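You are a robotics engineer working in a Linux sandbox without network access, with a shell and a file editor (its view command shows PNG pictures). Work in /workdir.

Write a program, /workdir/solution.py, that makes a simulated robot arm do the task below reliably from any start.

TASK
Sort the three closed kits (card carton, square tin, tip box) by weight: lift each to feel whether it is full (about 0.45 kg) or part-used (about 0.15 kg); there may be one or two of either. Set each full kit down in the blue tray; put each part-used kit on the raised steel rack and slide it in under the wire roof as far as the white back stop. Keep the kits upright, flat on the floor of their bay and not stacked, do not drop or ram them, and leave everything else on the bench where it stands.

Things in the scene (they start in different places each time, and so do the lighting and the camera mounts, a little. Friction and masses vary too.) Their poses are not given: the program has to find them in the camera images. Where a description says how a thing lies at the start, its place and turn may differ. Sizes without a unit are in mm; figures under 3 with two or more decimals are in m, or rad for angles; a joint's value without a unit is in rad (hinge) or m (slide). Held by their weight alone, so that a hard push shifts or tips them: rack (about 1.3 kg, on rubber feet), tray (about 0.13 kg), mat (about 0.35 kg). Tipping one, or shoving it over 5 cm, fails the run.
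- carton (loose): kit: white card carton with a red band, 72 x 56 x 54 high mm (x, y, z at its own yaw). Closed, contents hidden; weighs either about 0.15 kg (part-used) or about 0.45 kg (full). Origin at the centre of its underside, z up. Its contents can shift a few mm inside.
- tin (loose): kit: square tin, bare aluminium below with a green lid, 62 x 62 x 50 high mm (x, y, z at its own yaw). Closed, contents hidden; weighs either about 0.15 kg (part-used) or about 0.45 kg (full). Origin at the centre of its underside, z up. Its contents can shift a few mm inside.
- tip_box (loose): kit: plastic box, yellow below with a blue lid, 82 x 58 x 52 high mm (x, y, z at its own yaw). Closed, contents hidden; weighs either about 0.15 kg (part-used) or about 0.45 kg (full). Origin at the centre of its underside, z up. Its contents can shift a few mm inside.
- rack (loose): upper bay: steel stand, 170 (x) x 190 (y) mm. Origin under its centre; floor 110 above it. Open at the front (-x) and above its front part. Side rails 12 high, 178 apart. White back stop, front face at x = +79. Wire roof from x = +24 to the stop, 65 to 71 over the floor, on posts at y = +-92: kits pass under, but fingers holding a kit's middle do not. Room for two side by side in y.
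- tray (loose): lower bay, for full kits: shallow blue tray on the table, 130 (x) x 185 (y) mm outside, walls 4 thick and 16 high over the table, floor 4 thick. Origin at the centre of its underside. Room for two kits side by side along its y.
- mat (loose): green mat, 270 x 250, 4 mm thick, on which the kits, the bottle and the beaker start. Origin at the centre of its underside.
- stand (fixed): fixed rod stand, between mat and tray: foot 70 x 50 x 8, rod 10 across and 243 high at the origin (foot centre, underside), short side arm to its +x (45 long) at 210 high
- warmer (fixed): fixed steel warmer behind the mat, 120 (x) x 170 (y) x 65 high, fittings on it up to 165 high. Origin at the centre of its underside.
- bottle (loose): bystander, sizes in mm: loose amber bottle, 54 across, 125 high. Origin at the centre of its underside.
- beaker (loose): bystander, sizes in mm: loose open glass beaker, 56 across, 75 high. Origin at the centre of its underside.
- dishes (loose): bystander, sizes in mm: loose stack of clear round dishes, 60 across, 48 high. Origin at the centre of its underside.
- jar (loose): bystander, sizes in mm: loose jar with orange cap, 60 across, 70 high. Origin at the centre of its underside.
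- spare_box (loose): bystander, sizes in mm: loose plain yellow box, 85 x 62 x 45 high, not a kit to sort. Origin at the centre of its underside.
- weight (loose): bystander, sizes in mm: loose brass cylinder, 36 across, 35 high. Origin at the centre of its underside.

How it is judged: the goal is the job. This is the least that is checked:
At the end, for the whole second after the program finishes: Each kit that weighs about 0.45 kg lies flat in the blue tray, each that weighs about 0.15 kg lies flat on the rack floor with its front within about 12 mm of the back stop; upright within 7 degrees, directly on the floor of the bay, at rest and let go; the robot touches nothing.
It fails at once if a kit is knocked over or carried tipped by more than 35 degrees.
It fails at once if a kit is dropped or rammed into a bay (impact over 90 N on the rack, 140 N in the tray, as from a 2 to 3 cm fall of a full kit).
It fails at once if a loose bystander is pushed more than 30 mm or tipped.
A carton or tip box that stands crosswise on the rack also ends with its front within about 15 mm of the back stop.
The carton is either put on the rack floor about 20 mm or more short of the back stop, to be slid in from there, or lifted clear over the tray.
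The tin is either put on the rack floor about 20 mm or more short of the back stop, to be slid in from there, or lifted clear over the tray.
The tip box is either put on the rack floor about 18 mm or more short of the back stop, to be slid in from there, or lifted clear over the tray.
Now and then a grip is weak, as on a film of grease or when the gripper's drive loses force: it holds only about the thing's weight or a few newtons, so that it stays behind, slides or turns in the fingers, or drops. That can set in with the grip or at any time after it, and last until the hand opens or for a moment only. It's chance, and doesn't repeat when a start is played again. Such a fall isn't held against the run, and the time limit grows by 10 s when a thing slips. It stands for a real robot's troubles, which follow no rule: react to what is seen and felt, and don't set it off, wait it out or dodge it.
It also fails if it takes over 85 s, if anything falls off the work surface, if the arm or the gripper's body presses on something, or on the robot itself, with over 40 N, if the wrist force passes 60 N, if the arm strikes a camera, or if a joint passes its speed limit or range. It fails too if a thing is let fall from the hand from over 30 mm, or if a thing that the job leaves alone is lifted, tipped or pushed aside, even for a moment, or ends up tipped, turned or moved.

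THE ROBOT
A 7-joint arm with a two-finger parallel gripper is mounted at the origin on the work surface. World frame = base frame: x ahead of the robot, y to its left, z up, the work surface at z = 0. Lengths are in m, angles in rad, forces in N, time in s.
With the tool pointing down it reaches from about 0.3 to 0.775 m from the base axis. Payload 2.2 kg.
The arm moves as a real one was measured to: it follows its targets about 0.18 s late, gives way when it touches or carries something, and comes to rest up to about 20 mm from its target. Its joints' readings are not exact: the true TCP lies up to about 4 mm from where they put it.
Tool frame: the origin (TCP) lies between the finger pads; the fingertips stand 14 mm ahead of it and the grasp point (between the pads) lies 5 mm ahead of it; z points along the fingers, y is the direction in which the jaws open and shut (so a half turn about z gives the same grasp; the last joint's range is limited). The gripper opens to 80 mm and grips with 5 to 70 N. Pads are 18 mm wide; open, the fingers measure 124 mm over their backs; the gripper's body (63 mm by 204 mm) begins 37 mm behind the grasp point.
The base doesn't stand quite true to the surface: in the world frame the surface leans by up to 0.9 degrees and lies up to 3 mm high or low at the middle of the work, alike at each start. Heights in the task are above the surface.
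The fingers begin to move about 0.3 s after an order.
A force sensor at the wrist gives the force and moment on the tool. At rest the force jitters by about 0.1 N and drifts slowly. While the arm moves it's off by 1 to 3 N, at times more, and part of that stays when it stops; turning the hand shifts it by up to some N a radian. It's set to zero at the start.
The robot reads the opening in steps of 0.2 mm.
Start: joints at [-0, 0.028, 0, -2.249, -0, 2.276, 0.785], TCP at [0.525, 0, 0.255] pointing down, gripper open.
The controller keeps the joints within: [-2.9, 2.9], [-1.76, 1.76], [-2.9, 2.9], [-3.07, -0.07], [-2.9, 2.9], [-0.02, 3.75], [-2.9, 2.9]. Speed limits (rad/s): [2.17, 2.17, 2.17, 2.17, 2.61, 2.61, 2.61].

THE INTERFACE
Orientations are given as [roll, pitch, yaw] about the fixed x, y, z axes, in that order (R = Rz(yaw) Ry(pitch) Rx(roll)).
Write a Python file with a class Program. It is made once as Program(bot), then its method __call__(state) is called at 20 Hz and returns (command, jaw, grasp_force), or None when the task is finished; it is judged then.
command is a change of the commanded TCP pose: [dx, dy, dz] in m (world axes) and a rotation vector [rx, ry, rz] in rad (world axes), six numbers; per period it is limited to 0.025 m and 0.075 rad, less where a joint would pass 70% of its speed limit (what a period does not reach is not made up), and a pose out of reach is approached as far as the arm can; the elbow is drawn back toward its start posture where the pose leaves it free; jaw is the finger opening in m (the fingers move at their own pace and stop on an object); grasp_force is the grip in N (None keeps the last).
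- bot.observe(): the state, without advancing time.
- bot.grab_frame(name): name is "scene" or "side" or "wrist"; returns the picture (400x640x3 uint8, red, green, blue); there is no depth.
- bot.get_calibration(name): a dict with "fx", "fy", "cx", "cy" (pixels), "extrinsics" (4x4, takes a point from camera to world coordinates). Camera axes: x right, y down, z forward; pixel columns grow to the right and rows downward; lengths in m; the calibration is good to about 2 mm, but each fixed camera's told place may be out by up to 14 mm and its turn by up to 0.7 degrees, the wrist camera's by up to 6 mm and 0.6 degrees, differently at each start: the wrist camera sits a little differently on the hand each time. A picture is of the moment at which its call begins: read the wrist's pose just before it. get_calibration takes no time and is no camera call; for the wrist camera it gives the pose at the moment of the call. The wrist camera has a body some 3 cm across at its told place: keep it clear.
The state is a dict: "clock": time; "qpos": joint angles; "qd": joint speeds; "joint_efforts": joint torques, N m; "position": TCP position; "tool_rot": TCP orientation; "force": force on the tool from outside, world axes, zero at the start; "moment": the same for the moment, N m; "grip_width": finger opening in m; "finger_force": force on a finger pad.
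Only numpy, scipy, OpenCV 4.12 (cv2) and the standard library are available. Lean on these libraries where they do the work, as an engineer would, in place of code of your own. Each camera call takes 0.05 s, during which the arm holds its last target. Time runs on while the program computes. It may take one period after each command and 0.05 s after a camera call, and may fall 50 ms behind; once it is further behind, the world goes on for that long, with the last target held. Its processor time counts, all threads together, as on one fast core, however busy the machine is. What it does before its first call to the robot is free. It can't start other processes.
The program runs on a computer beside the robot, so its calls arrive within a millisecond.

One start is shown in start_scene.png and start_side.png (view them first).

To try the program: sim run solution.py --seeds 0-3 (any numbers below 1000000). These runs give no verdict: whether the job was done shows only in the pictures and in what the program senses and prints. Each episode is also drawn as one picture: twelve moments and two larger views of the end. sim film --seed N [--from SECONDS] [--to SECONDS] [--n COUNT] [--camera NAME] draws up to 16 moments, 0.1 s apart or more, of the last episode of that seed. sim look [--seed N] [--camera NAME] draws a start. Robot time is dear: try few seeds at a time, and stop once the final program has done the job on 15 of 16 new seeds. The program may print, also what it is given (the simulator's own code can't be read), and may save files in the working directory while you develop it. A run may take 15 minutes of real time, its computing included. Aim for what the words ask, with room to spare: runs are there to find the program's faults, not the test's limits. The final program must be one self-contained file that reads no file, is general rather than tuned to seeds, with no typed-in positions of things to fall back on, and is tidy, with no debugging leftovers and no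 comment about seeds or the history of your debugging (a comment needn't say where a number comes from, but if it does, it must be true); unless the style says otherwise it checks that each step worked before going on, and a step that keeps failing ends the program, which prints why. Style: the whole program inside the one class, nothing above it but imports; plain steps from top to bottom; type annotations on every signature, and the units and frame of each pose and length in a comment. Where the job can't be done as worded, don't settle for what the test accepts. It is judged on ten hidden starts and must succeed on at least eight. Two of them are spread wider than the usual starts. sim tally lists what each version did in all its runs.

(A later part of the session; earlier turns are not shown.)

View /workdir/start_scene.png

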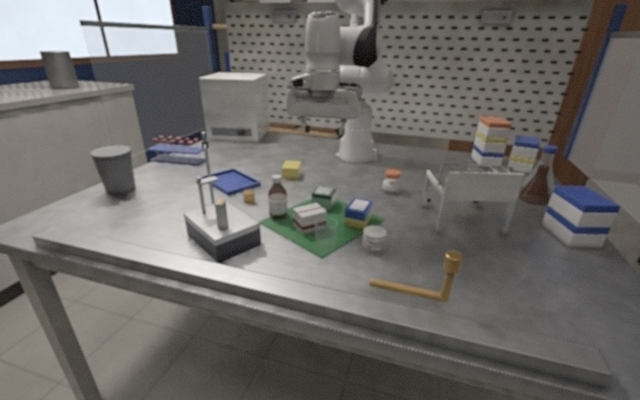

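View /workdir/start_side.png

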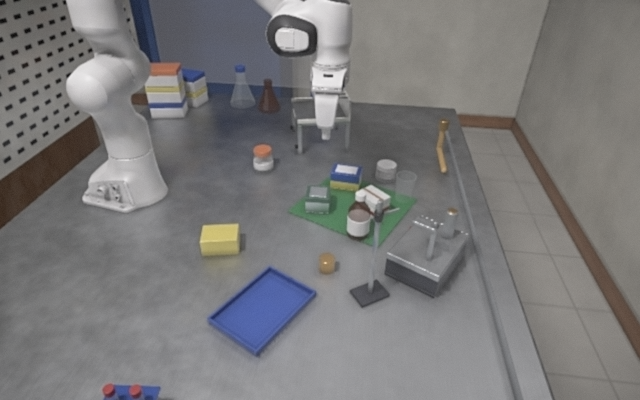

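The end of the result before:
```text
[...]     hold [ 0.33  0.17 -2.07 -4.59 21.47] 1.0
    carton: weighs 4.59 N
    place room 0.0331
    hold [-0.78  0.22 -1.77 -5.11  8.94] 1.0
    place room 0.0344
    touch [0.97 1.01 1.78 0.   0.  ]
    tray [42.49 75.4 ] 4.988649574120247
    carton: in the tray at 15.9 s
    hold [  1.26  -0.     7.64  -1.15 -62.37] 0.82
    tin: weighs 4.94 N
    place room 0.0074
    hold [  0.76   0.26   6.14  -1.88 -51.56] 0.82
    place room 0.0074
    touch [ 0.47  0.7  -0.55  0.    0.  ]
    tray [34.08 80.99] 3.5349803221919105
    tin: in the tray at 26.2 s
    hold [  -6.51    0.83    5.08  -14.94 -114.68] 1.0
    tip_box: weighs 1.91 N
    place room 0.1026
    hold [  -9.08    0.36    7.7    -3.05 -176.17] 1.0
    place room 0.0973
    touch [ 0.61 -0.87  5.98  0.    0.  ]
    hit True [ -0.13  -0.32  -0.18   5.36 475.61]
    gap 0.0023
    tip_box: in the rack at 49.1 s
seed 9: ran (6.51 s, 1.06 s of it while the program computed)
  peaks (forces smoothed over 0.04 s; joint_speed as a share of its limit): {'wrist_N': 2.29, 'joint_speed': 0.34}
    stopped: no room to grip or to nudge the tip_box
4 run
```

```bash
cd /workdir; python3 lg.py 6 im; python3 lg.py 6 8 12.5; python3 lg.py 6 20 24; cp m.png m0.png;  python3 lg.py 7 im; cp m.png m1.png; python3 lg.py 9 im
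```

View /workdir/m0.png

View /workdir/m1.png

View /workdir/m.png

```text
[-2.7 -1.0  4.2]
3 4.1 rack [ 500.0  330.0    0.0] (array([ 605.9,  384.6,    6.6]), np.float64(0.409)) 0.92
4 5.6 rack [ 605.9  384.6    6.6] (array([ 601.7,  388.3,    5.4]), np.float64(0.411)) 0.91
4 5.6 mat [520.0 -20.0   0.0] (array([499.5, -74.4,   0.2]), np.float64(0.938)) 0.94
4 5.6 carton [499.5 -74.4   4.0] (array([ 486.4,   12.0,    9.5]), np.float64(-0.633)) 1.0
4 5.6 tin [499.5 -74.4   4.0] (array([411.1, -95.6,   6.5]), np.float64(1.304)) 1.0
4 5.6 tip_box [499.5 -74.4   4.0] (array([ 543.7, -108.3,    9.2]), np.float64(-0.811)) 0.89
4 5.6 bottle [499.5 -74.4   4.0] (array([ 496.6, -199.0,    4.1]), np.float64(-0.001)) 0.69
4 5.6 tray [ 460.0 -360.0    0.0] (array([ 354.6, -338.0,  -10.8]), np.float64(-0.218)) 0.81
4 5.6 stand [ 427.0 -206.2   -0.0] (array([ 599.1, -309.6,    1.9]), np.float64(-0.332)) 0.92
4 5.6 beaker [499.5 -74.4   4.0] (array([635.0, -43.8,   4.0]), np.float64(-0.018)) 0.89
4 5.6 jar [499.5 -74.4   0.0] None 0
4 5.6 spare_box [499.5 -74.4   0.0] None 0
4 5.6 warmer [759.5 -74.4   0.0] (array([ 764.9, -228.3,    0.5]), np.float64(-0.576)) 0.76
5 8.5 carton [ 486.4   12.0    9.5] (array([ 487.8,   14.8,    8.1]), np.float64(-0.627)) 1.0
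6 13.6 carton [ 487.8   14.8    2.0] (array([ 489.8,   10.3,   10.8]), np.float64(-0.631)) 1.0
7 14.7 carton [ 489.8   10.3   10.8] (array([ 487.2,   14.2,    8.1]), np.float64(-0.627)) 1.0
9 20.4 tray [ 354.6 -338.0  -10.8] None 0
10 23.5 tray [ 354.6 -338.0  -10.8] (array([ 360.9, -341.7,   -7.8]), np.float64(-0.21)) 0.8
10 23.5 carton [ 365.7 -288.9    5.3] (array([ 362.2, -291.3,    6.5]), np.float64(-0.219)) 1.0
11 25.0 carton [ 365.8 -289.0    2.0] (array([ 359.2, -293.0,   11.0]), np.float64(-0.222)) 1.0
12 26.1 carton [ 359.2 -293.0   11.0] (array([ 363.3, -290.5,    6.0]), np.float64(-0.216)) 1.0
14 30.2 tray [ 360.9 -341.7   -7.8] (array([ 368.3, -339.2,   -7.2]), np.float64(-0.145)) 0.64
15 33.4 tray [ 368.3 -339.2   -7.2] (array([ 361.6, -337.0,   -8.5]), np.float64(-0.209)) 0.83
15 33.4 carton [ 374.2 -291.0    5.9] (array([ 373.1, -293.9,    7.9]), np.float64(-0.149)) 1.0
16 35.0 carton [ 374.6 -290.9    2.0] (array([ 369.5, -295.4,   10.7]), np.float64(-0.154)) 1.0
17 36.0 carton [ 369.5 -295.4   10.7] (array([ 374.1, -293.1,    6.9]), np.float64(-0.146)) 1.0
19 40.2 tray [ 361.6 -337.0   -8.5] (array([ 362.4, -339.6,   -5.1]), np.float64(-0.208)) 0.94
20 43.4 tray [ 362.4 -339.6   -5.1] (array([ 361.0, -339.9,   -4.4]), np.float64(-0.208)) 0.68
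20 43.4 carton [ 372.3 -291.1    6.9] (array([ 371.4, -294.2,    7.8]), np.float64(-0.214)) 1.0
8.03 [ 485.2   15.7  174.8] [-1.1  3.7 28.1] [-8 -8 10] F [ 1.6 -1.6  0.8] w79.9 ff0.0 pick_and_weigh/travel/move
8.08 [ 485.0   15.3  169.0] [-1.4  3.2 28.2] [-6 -9  3] F [ 1.5 -1.9  0.4] w79.9 ff0.0 pick_and_weigh/travel/move
8.13 [ 484.3   14.4  162.2] [-2.1  2.3 23.6] [-4 -8 -1] F [ 1.0 -1.5  0.4] w79.9 ff0.0 pick_and_weigh/travel/move
8.18 [ 483.4   13.2  155.3] [-2.9  1.2 16.8] [-4 -6 -4] F [ 1.5 -1.5 -0.3] w79.9 ff0.0 pick_and_weigh/settle/wait
8.23 [ 482.7   12.2  149.4] [-3.6  0.2 10.9] [-5 -2 -6] F [ 2.0 -1.7 -1.4] w79.9 ff0.0 pick_and_weigh/settle/wait
8.28 [ 482.0   11.6  145.2] [-4.4 -0.4  6.7] [-5  3 -7] F [ 1.4 -1.5 -1.2] w79.9 ff0.0 pick_and_weigh/settle/wait
8.33 [ 481.3   11.4  142.9] [-5.1 -0.6  4.3] [-5  6 -7] F [ 1.0 -1.5 -0.2] w79.9 ff0.0 pick_and_weigh/settle
8.38 [ 481.2   11.4  141.6] [-5.2 -0.6  3.0] [-6  8 -7] F [ 0.8 -1.5 -0.1] w79.9 ff0.0 pick_and_weigh/settle
8.43 [ 481.8   11.4  140.8] [-4.6 -0.6  2.3] [-6  6 -6] F [ 1.3 -0.8  0.1] w79.9 ff0.0 pick_and_weigh/settle
8.48 [ 483.2   11.5  140.3] [-3.3 -0.9  3.8] [-6  2 -6] F [ 1.2 -1.4  0.4] w79.9 ff0.0 pick_and_weigh/move
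8.58 [ 485.9   11.5  139.2] [-1.0 -1.5  7.7] [-5 -6 -6] F [ 1.5 -1.1  0.5] w79.9 ff0.0 pick_and_weigh/move
8.63 [ 486.5   11.5  138.5] [-0.8 -2.3 13.0] [-6 -7 -7] F [ 1.4 -1.4  0.5] w79.9 ff0.0 pick_and_weigh/move
8.68 [ 486.9   11.7  137.2] [-0.7 -2.8 16.6] [-5 -8 -7] F [ 1.5 -1.5  1.5] w79.9 ff0.0 pick_and_weigh/move
8.73 [ 486.9   12.4  134.4] [-0.9 -2.4 15.9] [-5 -8 -6] F [ 1.5 -1.5  1.4] w79.9 ff0.0 pick_and_weigh/move
8.78 [ 486.5   13.4  130.5] [-1.3 -1.4 12.7] [-5 -6 -4] F [ 1.8 -1.2  0.8] w79.9 ff0.0 pick_and_weigh/move
8.83 [ 485.9   14.5  126.6] [-1.9 -0.3 10.6] [-5 -3 -2] F [ 1.6 -1.3 -0.4] w79.9 ff0.0 pick_and_weigh/move
8.88 [ 485.2   15.2  123.7] [-2.6  0.4 10.7] [-5  1 -1] F [ 1.0 -1.2 -0.5] w79.9 ff0.0 pick_and_weigh/move
8.93 [ 485.0   15.6  122.0] [-2.8  0.8 12.8] [-4  3 -1] F [ 1.1 -1.2 -0.1] w79.9 ff0.0 pick_and_weigh/move
8.98 [ 485.5   15.7  120.4] [-2.3  0.8 15.7] [-4  2 -2] F [ 1.6 -0.9  0.7] w79.9 ff0.0 pick_and_weigh/move
9.03 [ 486.1   15.7  118.0] [-1.7  0.9 18.5] [-3 -2 -2] F [ 1.8 -1.2  1.0] w79.9 ff0.0 pick_and_weigh/move
9.08 [ 486.7   15.7  114.8] [-1.1  0.9 20.8] [-3 -5 -2] F [ 2.0 -1.3  0.7] w79.9 ff0.0 pick_and_weigh/move
9.13 [ 486.9   15.7  110.7] [-0.9  0.9 22.5] [-2 -6 -1] F [ 1.4 -1.6  0.6] w79.9 ff0.0 pick_and_weigh/move
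9.18 [ 486.8   15.6  106.0] [-1.0  0.8 23.7] [-3 -6 -1] F [ 1.5 -2.0  0.7] w79.9 ff0.0 pick_and_weigh/move
9.23 [ 486.4   15.6  100.9] [-1.4  0.7 24.3] [-3 -5  0] F [ 1.4 -2.5  0.4] w79.9 ff0.0 pick_and_weigh/move
9.28 [ 486.1   15.5   95.6] [-1.7  0.7 24.6] [-3 -3  0] F [ 1.4 -1.5 -0.2] w79.9 ff0.0 pick_and_weigh/move
9.33 [ 486.0   15.4   90.2] [-1.9  0.6 24.3] [-3 -1  0] F [ 2.1 -1.8 -0.3] w79.9 ff0.0 pick_and_weigh/move
9.38 [ 486.0   15.4   84.8] [-1.9  0.6 23.4] [-3 -1  0] F [ 2.0 -1.9 -0.6] w79.9 ff0.0 pick_and_weigh/move
9.43 [ 486.1   15.5   79.4] [-1.7  0.7 21.9] [-3 -1  0] F [ 1.9 -1.4 -0.3] w79.9 ff0.0 pick_and_weigh/move
9.48 [ 486.3   15.6   74.2] [-1.5  0.7 19.6] [-3 -1  0] F [ 1.4 -1.0 -0.3] w79.9 ff0.0 pick_and_weigh/move
9.53 [ 486.5   15.7   69.2] [-1.3  0.8 16.5] [-3 -1  0] F [ 1.3 -1.5  0.5] w79.9 ff0.0 pick_and_weigh/move
9.58 [ 486.7   15.8   64.6] [-1.1  0.9 12.6] [-3 -1  0] F [ 1.8 -1.1 -0.6] w79.9 ff0.0 pick_and_weigh/move
9.63 [ 486.8   15.8   60.7] [-1.0  1.0  8.6] [-3  0  0] F [ 1.5 -1.6 -0.5] w79.9 ff0.0 pick_and_weigh/settle/wait
9.68 [ 487.0   15.8   57.5] [-0.8  1.0  5.4] [-3  1  0] F [ 1.4 -1.3 -0.6] w79.9 ff0.0 pick_and_weigh/settle/wait
9.73 [ 487.1   15.7   55.2] [-0.7  0.9  3.2] [-3  1  0] F [ 0.9 -1.2 -0.6] w79.9 ff0.0 pick_and_weigh/settle/wait
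9.78 [ 487.4   15.6   53.8] [-0.4  0.8  1.7] [-2  2  0] F [ 1.5 -1.3 -0.1] w79.9 ff0.0 pick_and_weigh/settle
9.83 [ 487.7   15.5   52.9] [-0.1  0.7  0.8] [-2  1  0] F [ 1.4 -1.4 -0.1] w79.9 ff0.0 pick_and_weigh/mean_force
9.88 [ 487.9   15.4   52.3] [ 0.1  0.6  0.2] [-2  0 -1] F [ 1.4 -1.2 -0.1] w79.9 ff0.0 pick_and_weigh/mean_force
9.93 [ 488.0   15.3   51.9] [ 0.2  0.5 -0.1] [-2  0 -1] F [ 1.1 -1.2 -0.1] w79.9 ff0.0 pick_and_weigh/mean_force
9.98 [ 488.1   15.2   51.8] [ 0.3  0.4 -0.2] [-2  0 -1] F [ 1.3 -1.2 -0.3] w79.9 ff0.0 pick_and_weigh/mean_force
10.03 [ 488.1   15.2   51.8] [ 0.3  0.4 -0.2] [-1 -1 -1] F [ 1.5 -1.1 -0.1] w79.9 ff0.0 pick_and_weigh/mean_force
10.08 [ 488.1   15.2   51.8] [ 0.3  0.4 -0.2] [-1 -1 -1] F [ 1.3 -1.0  0.1] w79.9 ff0.0 pick_and_weigh
10.13 [ 488.1   15.3   51.8] [ 0.3  0.5 -0.2] [-1 -1 -1] F [ 1.2 -1.0  0.1] w79.9 ff0.0 pick_and_weigh
10.18 [ 488.1   15.4   51.8] [ 0.3  0.6 -0.2] [-1 -1  0] F [ 1.3 -1.1  0.2] w79.9 ff0.0 pick_and_weigh
10.23 [ 488.1   15.4   51.8] [ 0.3  0.6 -0.2] [-1 -1  0] F [ 1.3 -1.1  0.1] w79.9 ff0.0 pick_and_weigh
10.28 [ 488.1   15.5   51.8] [ 0.3  0.6 -0.2] [-1 -1  0] F [ 1.3 -1.2  0.2] w79.9 ff0.0 pick_and_weigh
10.33 [ 488.1   15.4   51.8] [ 0.3  0.6 -0.2] [-1 -1  0] F [ 1.3 -1.1  0.1] w79.9 ff0.0 pick_and_weigh
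10.38 [ 488.1   15.4   51.8] [ 0.3  0.6 -0.2] [-1 -1 -1] F [ 1.1 -1.2  0.1] w79.9 ff0.0 pick_and_weigh
10.43 [ 488.1   15.3   51.8] [ 0.3  0.5 -0.2] [-1 -1 -1] F [ 1.2 -1.2  0.1] w77.9 ff0.0 pick_and_weigh
10.48 [ 488.1   15.3   51.8] [ 0.3  0.4 -0.2] [-1 -1 -1] F [ 1.3 -1.0  0.2] w73.8 ff0.0 pick_and_weigh
10.53 [ 488.1   15.2   51.8] [ 0.3  0.4 -0.2] [-1 -1 -1] F [ 1.3 -1.1  0.1] w69.2 ff0.0 pick_and_weigh
10.58 [ 488.1   15.1   51.8] [ 0.3  0.3 -0.2] [-1 -1 -1] F [ 1.3 -1.2  0.2] w64.2 ff0.0 pick_and_weigh
10.63 [ 488.1   15.1   51.8] [ 0.3  0.3 -0.2] [ 0 -1 -1] F [ 1.2 -1.2  0.1] w59.2 ff0.0 pick_and_weigh
10.68 [ 488.3   15.3   51.9] [ 0.4  0.5 -0.9] [ 0 -1  0] F [ 0.7 -2.0  1.8] w55.6 ff50.0 pick_and_weigh/move
10.73 [ 488.3   15.3   51.9] [ 0.4  0.5 -3.1] [ 0 -1  0] F [ 0.9 -1.0  0.8] w55.6 ff50.0 pick_and_weigh/move
10.78 [ 488.3   15.3   51.9] [ 0.5  0.5 -6.4] [ 0 -1  0] F [ 1.0 -1.0  0.7] w55.6 ff50.0 pick_and_weigh/move
10.83 [ 488.3   15.3   52.0] [  0.5   0.5 -10.4] [ 0 -1  0] F [ 1.7 -1.1 -3.6] w55.6 ff50.0 pick_and_weigh/move
10.88 [ 488.1   15.3   52.3] [  0.2   0.5 -14.8] [ 0  1  0] F [ 1.7 -0.7 -2.5] w55.8 ff21.1 pick_and_weigh/move
10.93 [ 488.0   15.3   53.9] [  0.2   0.5 -18.2] [ 0  2  0] F [ 0.2 -1.9 -1.0] w56.1 ff3.9 pick_and_weigh/move
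10.98 [ 488.2   15.2   56.7] [  0.4   0.4 -20.3] [ 0  4 -1] F [ 0.3 -2.0 -1.2] w56.1 ff2.3 pick_and_weigh/move
11.03 [ 488.5   14.9   60.7] [  0.7   0.1 -21.0] [ 0  5 -2] F [ 0.0 -2.1  0.1] w56.1 ff2.2 pick_and_weigh/move
11.08 [ 488.9   14.5   65.4] [  1.1  -0.3 -20.4] [ 0  5 -2] F [ 0.7 -2.6 -0.4] w56.1 ff2.2 pick_and_weigh/move
11.13 [ 489.2   14.2   70.5] [  1.4  -0.6 -18.6] [ 1  4 -3] F [ 0.9 -2.8  0.1] w55.8 ff2.2 pick_and_weigh/move
11.18 [ 489.4   14.1   75.7] [  1.6  -0.8 -15.5] [ 1  2 -3] F [ 2.3 -2.1 -0.3] w52.4 ff0.0 pick_and_weigh/move
11.23 [ 489.7   14.2   80.8] [  1.9  -0.7 -10.5] [ 1  0 -3] F [ 1.6 -1.5  0.4] w42.4 ff0.0 release/await_jaw
11.28 [ 489.8   14.2   85.3] [ 2.0 -0.6 -5.9] [ 1 -3 -3] F [ 1.2 -1.8  0.8] w32.5 ff0.0 release/await_jaw
11.33 [ 489.5   14.2   88.8] [ 1.7 -0.6 -2.4] [ 2 -4 -3] F [ 1.5 -1.2  1.0] w22.5 ff0.0 release/await_jaw
11.38 [ 489.1   14.2   90.9] [ 1.3 -0.6 -0.4] [ 2 -6 -3] F [ 1.3 -1.2  0.6] w12.5 ff0.0 release/await_jaw
11.43 [ 488.4   14.2   91.8] [ 0.6 -0.6  0.6] [ 2 -6 -3] F [ 1.4 -1.4  0.4] w4.5 ff0.0 release/await_jaw
11.48 [ 487.6   14.2   92.2] [-0.2 -0.6  0.9] [ 2 -5 -3] F [ 1.3 -1.4  0.5] w1.6 ff0.0 release/await_jaw
11.53 [ 487.0   14.2   92.2] [-0.8 -0.6  0.9] [ 2 -3 -3] F [ 1.5 -1.3  0.3] w0.5 ff0.0 release/await_jaw
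11.58 [ 486.6   14.2   92.1] [-1.2 -0.6  0.8] [ 2  0 -3] F [ 1.7 -1.7 -0.2] w2.7 ff0.0 release/await_jaw
11.63 [ 486.4   14.2   92.0] [-1.4 -0.6  0.7] [ 1  1 -3] F [ 1.5 -1.6 -0.2] w6.8 ff0.0 release/await_jaw
11.68 [ 486.4   14.2   91.9] [-1.5 -0.6  0.7] [ 1  1 -2] F [ 1.8 -1.5  0.0] w11.3 ff0.0 release/await_jaw
11.73 [ 486.4   14.2   91.9] [-1.5 -0.6  0.7] [ 1  1 -2] F [ 1.6 -1.4 -0.1] w16.3 ff0.0 release/await_jaw
11.78 [ 486.4   14.2   91.9] [-1.5 -0.6  0.7] [ 1  1 -1] F [ 1.6 -1.5  0.0] w21.1 ff0.0 release/await_jaw
11.83 [ 486.4   14.2   91.9] [-1.5 -0.6  0.7] [ 1  1 -1] F [ 1.7 -1.5  0.1] w26.1 ff0.0 release/await_jaw
11.88 [ 486.4   14.3   91.9] [-1.5 -0.5  0.7] [ 1  1 -1] F [ 1.5 -1.5  0.1] w31.1 ff0.0 release/await_jaw
11.93 [ 486.3   14.4   91.9] [-1.5 -0.4  0.7] [ 1  1 -1] F [ 1.5 -1.6  0.0] w36.1 ff0.0 release/await_jaw
11.98 [ 486.3   14.5   91.9] [-1.5 -0.3  0.7] [ 1  1  0] F [ 1.4 -1.5  0.0] w41.1 ff0.0 release/await_jaw
12.03 [ 486.4   14.6   92.0] [-1.4 -0.2  0.7] [ 1  1  0] F [ 1.3 -1.3 -0.1] w46.3 ff0.0 release/await_jaw
12.08 [ 486.5   14.7   92.0] [-1.3 -0.1  0.7] [ 1  0  0] F [ 1.1 -1.4  0.1] w51.3 ff0.0 release/await_jaw
12.13 [ 486.9   14.8   92.0] [-0.9 -0.0  0.7] [ 1  0  0] F [ 1.5 -1.6  0.0] w56.3 ff0.0 release/await_jaw
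12.18 [ 487.3   14.8   91.9] [-0.5  0.0  0.6] [ 1  0  0] F [ 1.4 -1.5 -0.0] w61.3 ff0.0 release/await_jaw
12.23 [ 487.7   14.9   91.7] [-0.1  0.1  0.5] [ 1  0  0] F [ 1.4 -1.5 -0.0] w66.3 ff0.0 release/await_jaw
12.28 [ 487.9   14.9   91.5] [ 0.1  0.1  0.2] [ 1  0  0] F [ 1.4 -1.8 -0.1] w71.3 ff0.0 release/await_jaw
12.33 [ 488.0   14.9   91.2] [ 0.2  0.1 -0.0] [ 1  0  0] F [ 1.4 -1.6  0.1] w76.0 ff0.0 release/await_jaw
12.38 [ 488.0   14.9   91.0] [ 0.2  0.1 -2.4] [ 1  2  0] F [ 1.3 -1.8  0.3] w78.5 ff0.0 move
12.43 [ 487.9   14.9   90.9] [ 0.1  0.1 -8.7] [ 4  6  0] F [ 1.3 -1.7  0.2] w79.4 ff0.0 move
12.48 [ 488.0   14.9   90.9] [  0.1   0.1 -18.4] [  8  12   1] F [ 1.3 -1.7  0.1] w79.9 ff0.0 move
20.03 [ 365.9 -286.2  173.6] [  0.3   4.1  24.4] [  2   2 -21] F [ 0.6 -0.9 -2.3] w55.6 ff50.0 in_tray/set_down/travel/move
20.08 [ 367.0 -286.8  169.6] [  1.4   3.5  29.1] [  4  -3 -13] F [ 0.7  0.1 -3.0] w55.6 ff50.0 in_tray/set_down/travel/move
20.13 [ 367.6 -287.2  163.7] [  2.0   3.1  29.5] [ 5 -7 -4] F [ 1.7 -0.3 -2.8] w55.6 ff50.0 in_tray/set_down/travel/move
20.18 [ 367.5 -287.5  156.5] [  1.9   2.7  24.8] [ 5 -7  2] F [ 1.1 -0.1 -3.4] w55.6 ff50.0 in_tray/set_down/travel/move
20.23 [ 366.6 -288.0  149.0] [  1.0   2.3  17.3] [ 4 -4  5] F [ 0.6 -0.2 -4.7] w55.6 ff50.0 in_tray/set_down/settle/wait
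20.28 [ 365.4 -288.4  142.1] [-0.2  1.9 10.4] [ 3  3  5] F [ 0.1 -1.0 -6.1] w55.6 ff50.0 in_tray/set_down/settle/wait
20.33 [ 364.1 -288.4  137.0] [-1.5  1.8  5.4] [ 4  9  5] F [-0.1 -0.1 -6.6] w55.6 ff50.0 in_tray/set_down/settle/wait
20.38 [ 363.2 -288.4  134.0] [-2.4  1.9  4.1] [  5  13   5] F [ 0.2  0.2 -6.0] w55.6 ff50.0 put_in_tray/set_down/move
20.48 [ 363.7 -289.0  131.3] [-1.9  1.3  6.4] [  2  11   2] F [ 0.3 -0.2 -4.9] w55.6 ff50.0 put_in_tray/set_down/move
20.53 [ 364.4 -289.3  130.7] [-1.2  1.0 13.0] [ 1  7  0] F [-0.2 -0.5 -4.1] w55.6 ff50.0 put_in_tray/set_down/move
20.58 [ 365.5 -289.4  129.6] [-0.1  0.9 20.7] [ 1  1 -3] F [ 0.7 -0.6 -2.8] w55.6 ff50.0 put_in_tray/set_down/move
20.63 [ 366.7 -289.3  127.0] [  1.1   1.0  27.8] [ 1 -5 -4] F [ 0.5 -0.3 -3.1] w55.6 ff50.0 put_in_tray/set_down/move
20.68 [ 367.3 -289.1  122.6] [  1.7   1.2  33.1] [ 2 -9 -3] F [ 0.0 -0.2 -3.7] w55.6 ff50.0 put_in_tray/set_down/move
20.73 [ 367.3 -288.8  116.7] [  1.7   1.5  35.9] [  2 -10  -2] F [ 0.5 -0.2 -3.0] w55.6 ff50.0 put_in_tray/set_down/move
20.78 [ 366.6 -288.5  109.4] [  1.0   1.8  35.9] [ 2 -7 -1] F [ 0.3 -0.5 -3.4] w55.6 ff50.0 put_in_tray/set_down/move
20.83 [ 365.5 -288.2  101.2] [-0.1  2.1 32.7] [ 1 -3  0] F [ 0.6 -0.7 -3.4] w55.6 ff50.0 put_in_tray/set_down/move
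20.88 [ 364.1 -287.9   92.8] [-1.5  2.4 26.2] [ 0  1  0] F [ 0.3 -0.2 -4.7] w55.6 ff50.0 put_in_tray/set_down/move
20.93 [ 363.1 -287.7   84.9] [-2.5  2.6 18.2] [ 0  6  0] F [ 0.1  0.2 -5.2] w55.6 ff50.0 in_tray/set_down/settle/wait
20.98 [ 362.6 -287.7   78.1] [-3.0  2.5 11.5] [ 0  9  0] F [-0.6  0.5 -5.8] w55.6 ff50.0 in_tray/set_down/settle/wait
21.03 [ 362.7 -288.1   73.2] [-2.9  2.2  6.5] [  0  11   0] F [-0.2 -0.7 -6.7] w55.6 ff50.0 in_tray/set_down/settle/wait
21.08 [ 363.6 -288.6   69.9] [-2.0  1.7  3.2] [  1  11   0] F [ 0.4 -0.2 -5.7] w55.6 ff50.0 put_in_tray/set_down/settle
21.13 [ 364.9 -289.3   67.8] [-0.7  1.0  1.5] [ 1  8 -1] F [ 0.6 -0.5 -5.2] w55.6 ff50.0 put_in_tray/set_down/move
21.18 [ 366.2 -289.9   66.2] [ 0.6  0.4  1.1] [ 1  4 -1] F [ 0.5 -0.3 -5.3] w55.6 ff50.0 put_in_tray/set_down/move
21.23 [ 367.0 -290.3   65.0] [ 1.4 -0.1  1.7] [ 1  1  0] F [ 0.9 -0.1 -5.2] w55.6 ff50.0 put_in_tray/set_down/move
21.28 [ 367.3 -290.6   64.0] [ 1.7 -0.4  3.0] [ 1  0  0] F [ 0.8 -0.2 -4.8] w55.6 ff50.0 put_in_tray/set_down/move
21.33 [ 367.2 -290.7   63.3] [ 1.6 -0.4  4.8] [ 1 -1 -1] F [ 0.7 -0.2 -4.7] w55.6 ff50.0 put_in_tray/set_down/move
21.38 [ 367.0 -290.6   62.5] [ 1.4 -0.3  6.9] [ 2 -1 -1] F [ 0.9 -0.2 -4.5] w55.6 ff50.0 put_in_tray/set_down/move
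21.43 [ 366.7 -290.5   61.8] [ 1.1 -0.2  9.0] [ 3  0 -2] F [ 0.4 -0.2 -4.4] w55.6 ff50.0 put_in_tray/set_down/move
21.48 [ 366.6 -290.4   60.8] [ 1.0 -0.1 10.9] [ 3  0 -2] F [ 0.4 -0.1 -4.2] w55.6 ff50.0 put_in_tray/set_down/move
21.53 [ 366.5 -290.2   59.6] [  0.9   0.0  12.3] [ 3 -1 -2] F [ 0.4 -0.2 -4.2] w55.6 ff50.0 put_in_tray/set_down/move
21.58 [ 366.5 -290.0   58.0] [  0.9   0.2  12.9] [ 3 -2 -2] F [ 0.5 -0.5 -4.2] w55.6 ff50.0 put_in_tray/set_down/move
21.63 [ 366.4 -289.8   55.9] [  0.8   0.4  12.7] [ 2 -2 -2] F [ 0.9 -0.3 -4.2] w55.6 ff50.0 put_in_tray/set_down/move
21.68 [ 366.1 -289.5   53.5] [  0.5   0.7  11.4] [ 2 -2 -2] F [ 1.0 -0.0 -4.6] w55.6 ff50.0 put_in_tray/set_down/move
21.73 [ 365.7 -289.2   50.8] [ 0.1  1.1  9.1] [ 1 -2 -2] F [ 0.2 -0.1 -4.1] w55.6 ff50.0 put_in_tray/set_down/move
21.78 [ 365.8 -289.0   48.8] [ 0.0  0.0  0.0] [ 1 -3 -1] F [-4.3  2.3  5.8] w55.6 ff50.0 t_in_tray/set_down/move/halt
21.83 [ 366.1 -289.0   48.8] [ 0.3  0.0  0.0] [ 1 -4 -1] F [-0.7  1.1  0.6] w55.6 ff50.0 y/set_down/release/await_jaw
21.88 [ 366.1 -289.0   48.8] [ 0.4 -0.1 -0.0] [ 2 -4 -2] F [-0.7  1.1  0.5] w55.6 ff50.0 y/set_down/release/await_jaw
21.93 [ 366.2 -289.1   48.8] [ 0.4 -0.1  0.0] [ 2 -4 -2] F [-0.6  0.5 -1.6] w55.6 ff50.0 y/set_down/release/await_jaw
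21.98 [ 366.2 -289.1   48.8] [ 0.4 -0.1  0.0] [ 2 -4 -2] F [-0.5  0.3 -1.7] w55.6 ff50.0 y/set_down/release/await_jaw
22.03 [ 366.2 -289.1   48.8] [ 0.4 -0.1  0.0] [ 2 -4 -2] F [-0.6  0.4 -1.7] w55.6 ff50.0 y/set_down/release/await_jaw
22.08 [ 366.3 -289.1   48.9] [ 0.5 -0.1  0.1] [ 1 -4  0] F [-0.4  0.6 -1.8] w55.6 ff50.0 y/set_down/release/await_jaw
22.13 [ 366.3 -289.1   48.9] [ 0.6 -0.1  0.1] [ 1 -4  3] F [-0.2  0.7 -1.8] w55.6 ff50.0 y/set_down/release/await_jaw
22.18 [ 366.6 -289.2   49.0] [ 0.9 -0.2  0.2] [ 0 -3  6] F [-0.0 -0.2  0.4] w57.7 ff0.0 y/set_down/release/await_jaw
22.23 [ 367.5 -289.7   49.5] [ 1.8 -0.7  0.7] [-2 -4  9] F [ 0.1  0.0  0.4] w61.5 ff0.0 y/set_down/release/await_jaw
22.28 [ 368.5 -290.3   50.1] [ 2.7 -1.3  0.2] [-4 -5  9] F [ 0.3 -0.2  0.2] w63.6 ff0.0 put_in_tray/move
22.33 [ 369.2 -290.7   50.5] [ 3.4 -1.7 -2.5] [-5 -5  7] F [-0.2 -0.1  0.2] w64.2 ff0.0 put_in_tray/move
22.38 [ 369.4 -290.8   50.7] [ 3.7 -1.8 -6.8] [-6 -5  4] F [ 0.5 -0.4 -0.2] w64.5 ff0.0 put_in_tray/move
22.43 [ 369.4 -290.5   51.3] [  3.6  -1.5 -11.6] [-5 -4  2] F [ 0.1 -0.2 -0.9] w64.5 ff0.0 put_in_tray/move
22.48 [ 369.3 -290.0   53.3] [  3.5  -1.0 -15.5] [-3 -1  1] F [ 0.3  0.0 -1.2] w64.7 ff0.0 put_in_tray/move
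22.53 [ 369.3 -289.6   56.9] [  3.5  -0.7 -17.9] [ 0  1  2] F [ 0.1  0.3 -0.4] w64.7 ff0.0 put_in_tray/move
22.58 [ 369.3 -289.5   61.7] [  3.5  -0.5 -18.5] [ 1  1  2] F [ 0.6 -0.2 -0.9] w64.7 ff0.0 put_in_tray/move
22.63 [ 369.4 -289.5   67.4] [  3.7  -0.5 -17.3] [ 1  0  3] F [ 0.6  0.7 -0.6] w64.7 ff0.0 put_in_tray/move
22.68 [ 369.5 -289.7   73.3] [  3.8  -0.7 -14.3] [ 1 -2  3] F [ 0.4  0.5 -0.8] w64.7 ff0.0 put_in_tray/move
22.73 [ 369.5 -289.8   79.2] [ 3.7 -0.8 -9.6] [ 0 -4  3] F [ 0.7  0.1  0.2] w64.7 ff0.0 put_in_tray/move
22.78 [ 369.2 -289.7   84.4] [ 3.4 -0.7 -6.7] [-1 -6  2] F [ 0.9 -0.1  1.1] w64.7 ff0.0 put_in_tray/move
22.83 [ 368.7 -289.3   88.5] [ 3.0 -0.3 -9.0] [-2 -7  2] F [ 0.9  0.1  0.6] w64.7 ff0.0 put_in_tray/move
22.88 [ 368.1 -288.9   91.3] [  2.3   0.1 -15.7] [-2 -8  1] F [ 0.5  0.3  0.4] w64.7 ff0.0 put_in_tray/move
22.93 [ 367.2 -288.3   93.7] [  1.5   0.6 -25.2] [-1 -6  2] F [ 0.0  0.0 -1.0] w64.7 ff0.0 put_in_tray/move
22.98 [ 366.6 -287.9   97.6] [  0.8   1.1 -34.4] [ 1 -1  3] F [ 0.3  0.4 -1.1] w64.7 ff0.0 put_in_tray/move
23.03 [ 366.2 -287.5  103.8] [  0.4   1.5 -41.8] [ 3  4  3] F [ 0.3 -0.6 -1.1] w64.7 ff0.0 put_in_tray/move
23.08 [ 366.2 -287.2  112.4] [  0.5   1.8 -46.4] [ 5  6  3] F [ 0.5 -0.8 -1.3] w64.7 ff0.0 put_in_tray/move
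23.13 [ 366.6 -287.1  123.0] [  0.9   1.8 -47.6] [ 6  6  3] F [-0.3 -0.7 -1.4] w64.7 ff0.0 put_in_tray/move
23.18 [ 367.1 -287.2  135.0] [  1.4   1.7 -45.1] [ 5  3  3] F [-0.0 -1.0 -0.9] w64.7 ff0.0 put_in_tray/move
23.23 [ 367.4 -287.4  147.6] [  1.6   1.6 -38.9] [ 4 -1  2] F [ 1.6 -0.9  0.1] w64.7 ff0.0 put_in_tray/move
23.28 [ 367.3 -287.6  160.1] [  1.5   1.4 -28.7] [ 3 -5  2] F [ 1.5  0.2  0.1] w64.7 ff0.0 put_in_tray/move
23.33 [ 366.7 -287.8  171.5] [  0.9   1.2 -17.3] [ 2 -9  1] F [ 0.5  0.2  1.7] w64.7 ff0.0 put_in_tray/wait
23.38 [ 365.9 -288.0  180.9] [ 0.2  1.0 -7.9] [  0 -12   1] F [-0.0  0.2  1.9] w64.7 ff0.0 put_in_tray/wait
23.43 [ 365.2 -288.3  187.4] [-0.5  0.7 -1.4] [ -1 -14   0] F [ 0.1 -0.2  1.8] w64.7 ff0.0 put_in_tray/wait
23.48 [ 364.5 -288.5  191.0] [-1.2  0.4  2.1] [ -2 -15   0] F [ 0.4 -0.1  1.4] w64.7 ff0.0 release/await_jaw
23.58 [ 363.5 -288.6  192.5] [-2.3  0.4  3.7] [ 0 -8 -1] F [ 0.4 -0.4  0.3] w64.7 ff0.0 release/await_jaw
23.63 [ 363.4 -288.5  192.4] [-2.4  0.5  3.6] [ 1 -6 -1] F [ 0.4 -0.5  0.2] w64.7 ff0.0 release/await_jaw
23.68 [ 363.7 -288.4  192.1] [-2.1  0.6  3.3] [ 2 -4  0] F [ 0.2 -0.4  0.3] w64.7 ff0.0 release/await_jaw
23.73 [ 364.5 -288.5  191.8] [-1.3  0.5  3.0] [ 2 -3  0] F [ 0.1 -0.5  0.3] w64.7 ff0.0 release/await_jaw
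23.78 [ 365.4 -288.7  191.3] [-0.4  0.3  2.5] [ 2 -2  0] F [ 0.4 -0.2  0.2] w64.7 ff0.0 release/await_jaw
23.83 [ 366.2 -288.8  190.6] [ 0.4  0.2  1.8] [ 2 -1  1] F [ 0.4  0.0 -0.1] w64.7 ff0.0 release/await_jaw
23.88 [ 366.6 -288.9  190.0] [ 0.9  0.1  1.2] [ 2  0  1] F [ 0.6 -0.1 -0.2] w66.7 ff0.0 release/await_jaw
23.93 [ 366.8 -289.1  189.5] [ 1.0 -0.1  0.7] [ 3  1  1] F [ 0.8 -0.5 -0.4] w70.8 ff0.0 release/await_jaw
23.98 [ 366.6 -289.2  189.2] [ 0.9 -0.2  0.4] [ 3  1  0] F [ 0.6 -0.2 -0.6] w75.4 ff0.0 release/await_jaw
[ 0.8 -0.1  1.1]
3 4.1 rack [ 500.0  330.0    0.0] (array([ 389.9,  262.8,    1.0]), np.float64(0.124)) 0.84
3 4.1 mat [520.0 -20.0   0.0] (array([523.8,  -8.1,   3.7]), np.float64(-1.202)) 0.95
3 4.1 carton [523.8  -8.1   4.0] (array([480.5, -95.3,   8.9]), np.float64(0.865)) 0.9
3 4.1 tin [523.8  -8.1   4.0] (array([ 580.4,    4.8,    7.1]), np.float64(-0.792)) 1.0
3 4.1 tip_box [523.8  -8.1   4.0] (array([ 439.7,   26.0,    8.5]), np.float64(-0.015)) 1.0
3 4.1 bottle [523.8  -8.1   4.0] (array([625.9, -77.8,   3.3]), np.float64(0.097)) 0.75
3 4.1 tray [ 460.0 -360.0    0.0] (array([ 587.2, -400.9,   -4.8]), np.float64(-0.313)) 0.94
3 4.1 stand [ 555.5 -204.5   -0.0] (array([ 506.5, -254.8,    1.5]), np.float64(0.61)) 0.94
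3 4.1 beaker [523.8  -8.1   4.0] (array([ 574.1,  120.9,    4.1]), np.float64(0.066)) 0.85
3 4.1 jar [523.8  -8.1   0.0] None 0
3 4.1 spare_box [523.8  -8.1   0.0] None 0
3 4.1 warmer [783.8  -8.1   0.0] (array([773.1, 114.9,  -2.4]), np.float64(0.091)) 1.0
4 7.4 tip_box [ 439.7   26.0    8.5] (array([ 440.6,   29.7,    7.0]), np.float64(-0.004)) 1.0
6 12.6 rack [ 389.9  262.8    1.0] (array([ 389.4,  261.7,    3.6]), np.float64(0.142)) 0.84
7 19.8 rack [ 389.4  261.7    3.6] (array([ 386.9,  267.3,    2.8]), np.float64(0.133)) 0.8
7 19.8 tip_box [ 433.8  219.0  113.6] (array([ 431.0,  222.9,  116.2]), np.float64(0.154)) 0.93
8 23.6 tin [ 581.2    8.5    5.6] (array([ 584.5,    9.6,    7.0]), np.float64(-0.776)) 1.0
10 31.9 tray [ 587.2 -400.9   -4.8] (array([ 594.7, -403.0,   -7.8]), np.float64(-0.306)) 0.96
11 34.9 tray [ 594.7 -403.0   -7.8] (array([ 596.6, -393.8,   -6.4]), np.float64(-0.306)) 0.62
11 34.9 tin [ 588.1 -450.4   15.8] (array([ 590.5, -446.4,    8.7]), np.float64(-0.355)) 0.74
12 36.4 tin [ 586.3 -449.5    2.0] (array([ 587.8, -446.8,    3.2]), np.float64(-0.307)) 0.87
13 37.4 tin [ 587.8 -446.8    3.2] (array([ 590.3, -443.2,    1.7]), np.float64(-0.309)) 0.77
15 41.5 tray [ 596.6 -393.8   -6.4] (array([ 595.0, -401.4,   -7.3]), np.float64(-0.306)) 0.93
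16 44.9 tray [ 595.0 -401.4   -7.3] (array([ 594.7, -394.6,   -6.0]), np.float64(-0.337)) 0.73
16 44.9 tin [ 588.0 -447.7    4.2] (array([ 588.1, -445.9,    1.3]), np.float64(-0.306)) 0.8
17 47.9 carton [484.7 -90.5   8.9] (array([486.4, -91.9,   8.3]), np.float64(0.873)) 1.0
19 53.8 rack [ 386.9  267.3    2.8] (array([ 387.4,  261.7,    5.0]), np.float64(0.147)) 0.89
20 62.0 rack [ 387.4  261.7    5.0] (array([ 385.0,  266.2,    5.5]), np.float64(0.137)) 0.8
20 62.0 carton [ 422.7  316.7  115.0] (array([ 419.9,  318.5,  119.3]), np.float64(0.141)) 0.94
[-3.3 -0.4  1.8]
3 4.1 rack [ 500.0  330.0    0.0] (array([ 449.0,  348.2,    4.7]), np.float64(0.135)) 0.94
3 4.1 mat [520.0 -20.0   0.0] (array([530.8, -21.4,   3.6]), np.float64(-1.393)) 0.94
3 4.1 carton [530.8 -21.4   4.0] (array([604.6, -15.6,  10.0]), np.float64(0.664)) 0.85
3 4.1 tin [530.8 -21.4   4.0] (array([486.1, -90.5,   7.8]), np.float64(-1.343)) 1.0
3 4.1 tip_box [530.8 -21.4   4.0] (array([ 447.8,   41.0,    7.6]), np.float64(0.288)) 0.96
3 4.1 bottle [530.8 -21.4   4.0] (array([ 614.4, -107.1,    3.4]), np.float64(-0.118)) 0.81
3 4.1 tray [ 460.0 -360.0    0.0] (array([ 491.6, -319.3,   -1.3]), np.float64(-0.226)) 0.94
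3 4.1 stand [ 511.2 -170.3   -0.0] (array([457.5,  -9.9,   0.0]), np.float64(0.298)) 0.59
3 4.1 beaker [530.8 -21.4   4.0] (array([ 601.5,   89.9,    4.1]), np.float64(-0.0)) 0.56
3 4.1 jar [530.8 -21.4   0.0] None 0
3 4.1 spare_box [530.8 -21.4   0.0] None 0
3 4.1 warmer [790.8 -21.4   0.0] None 0
```

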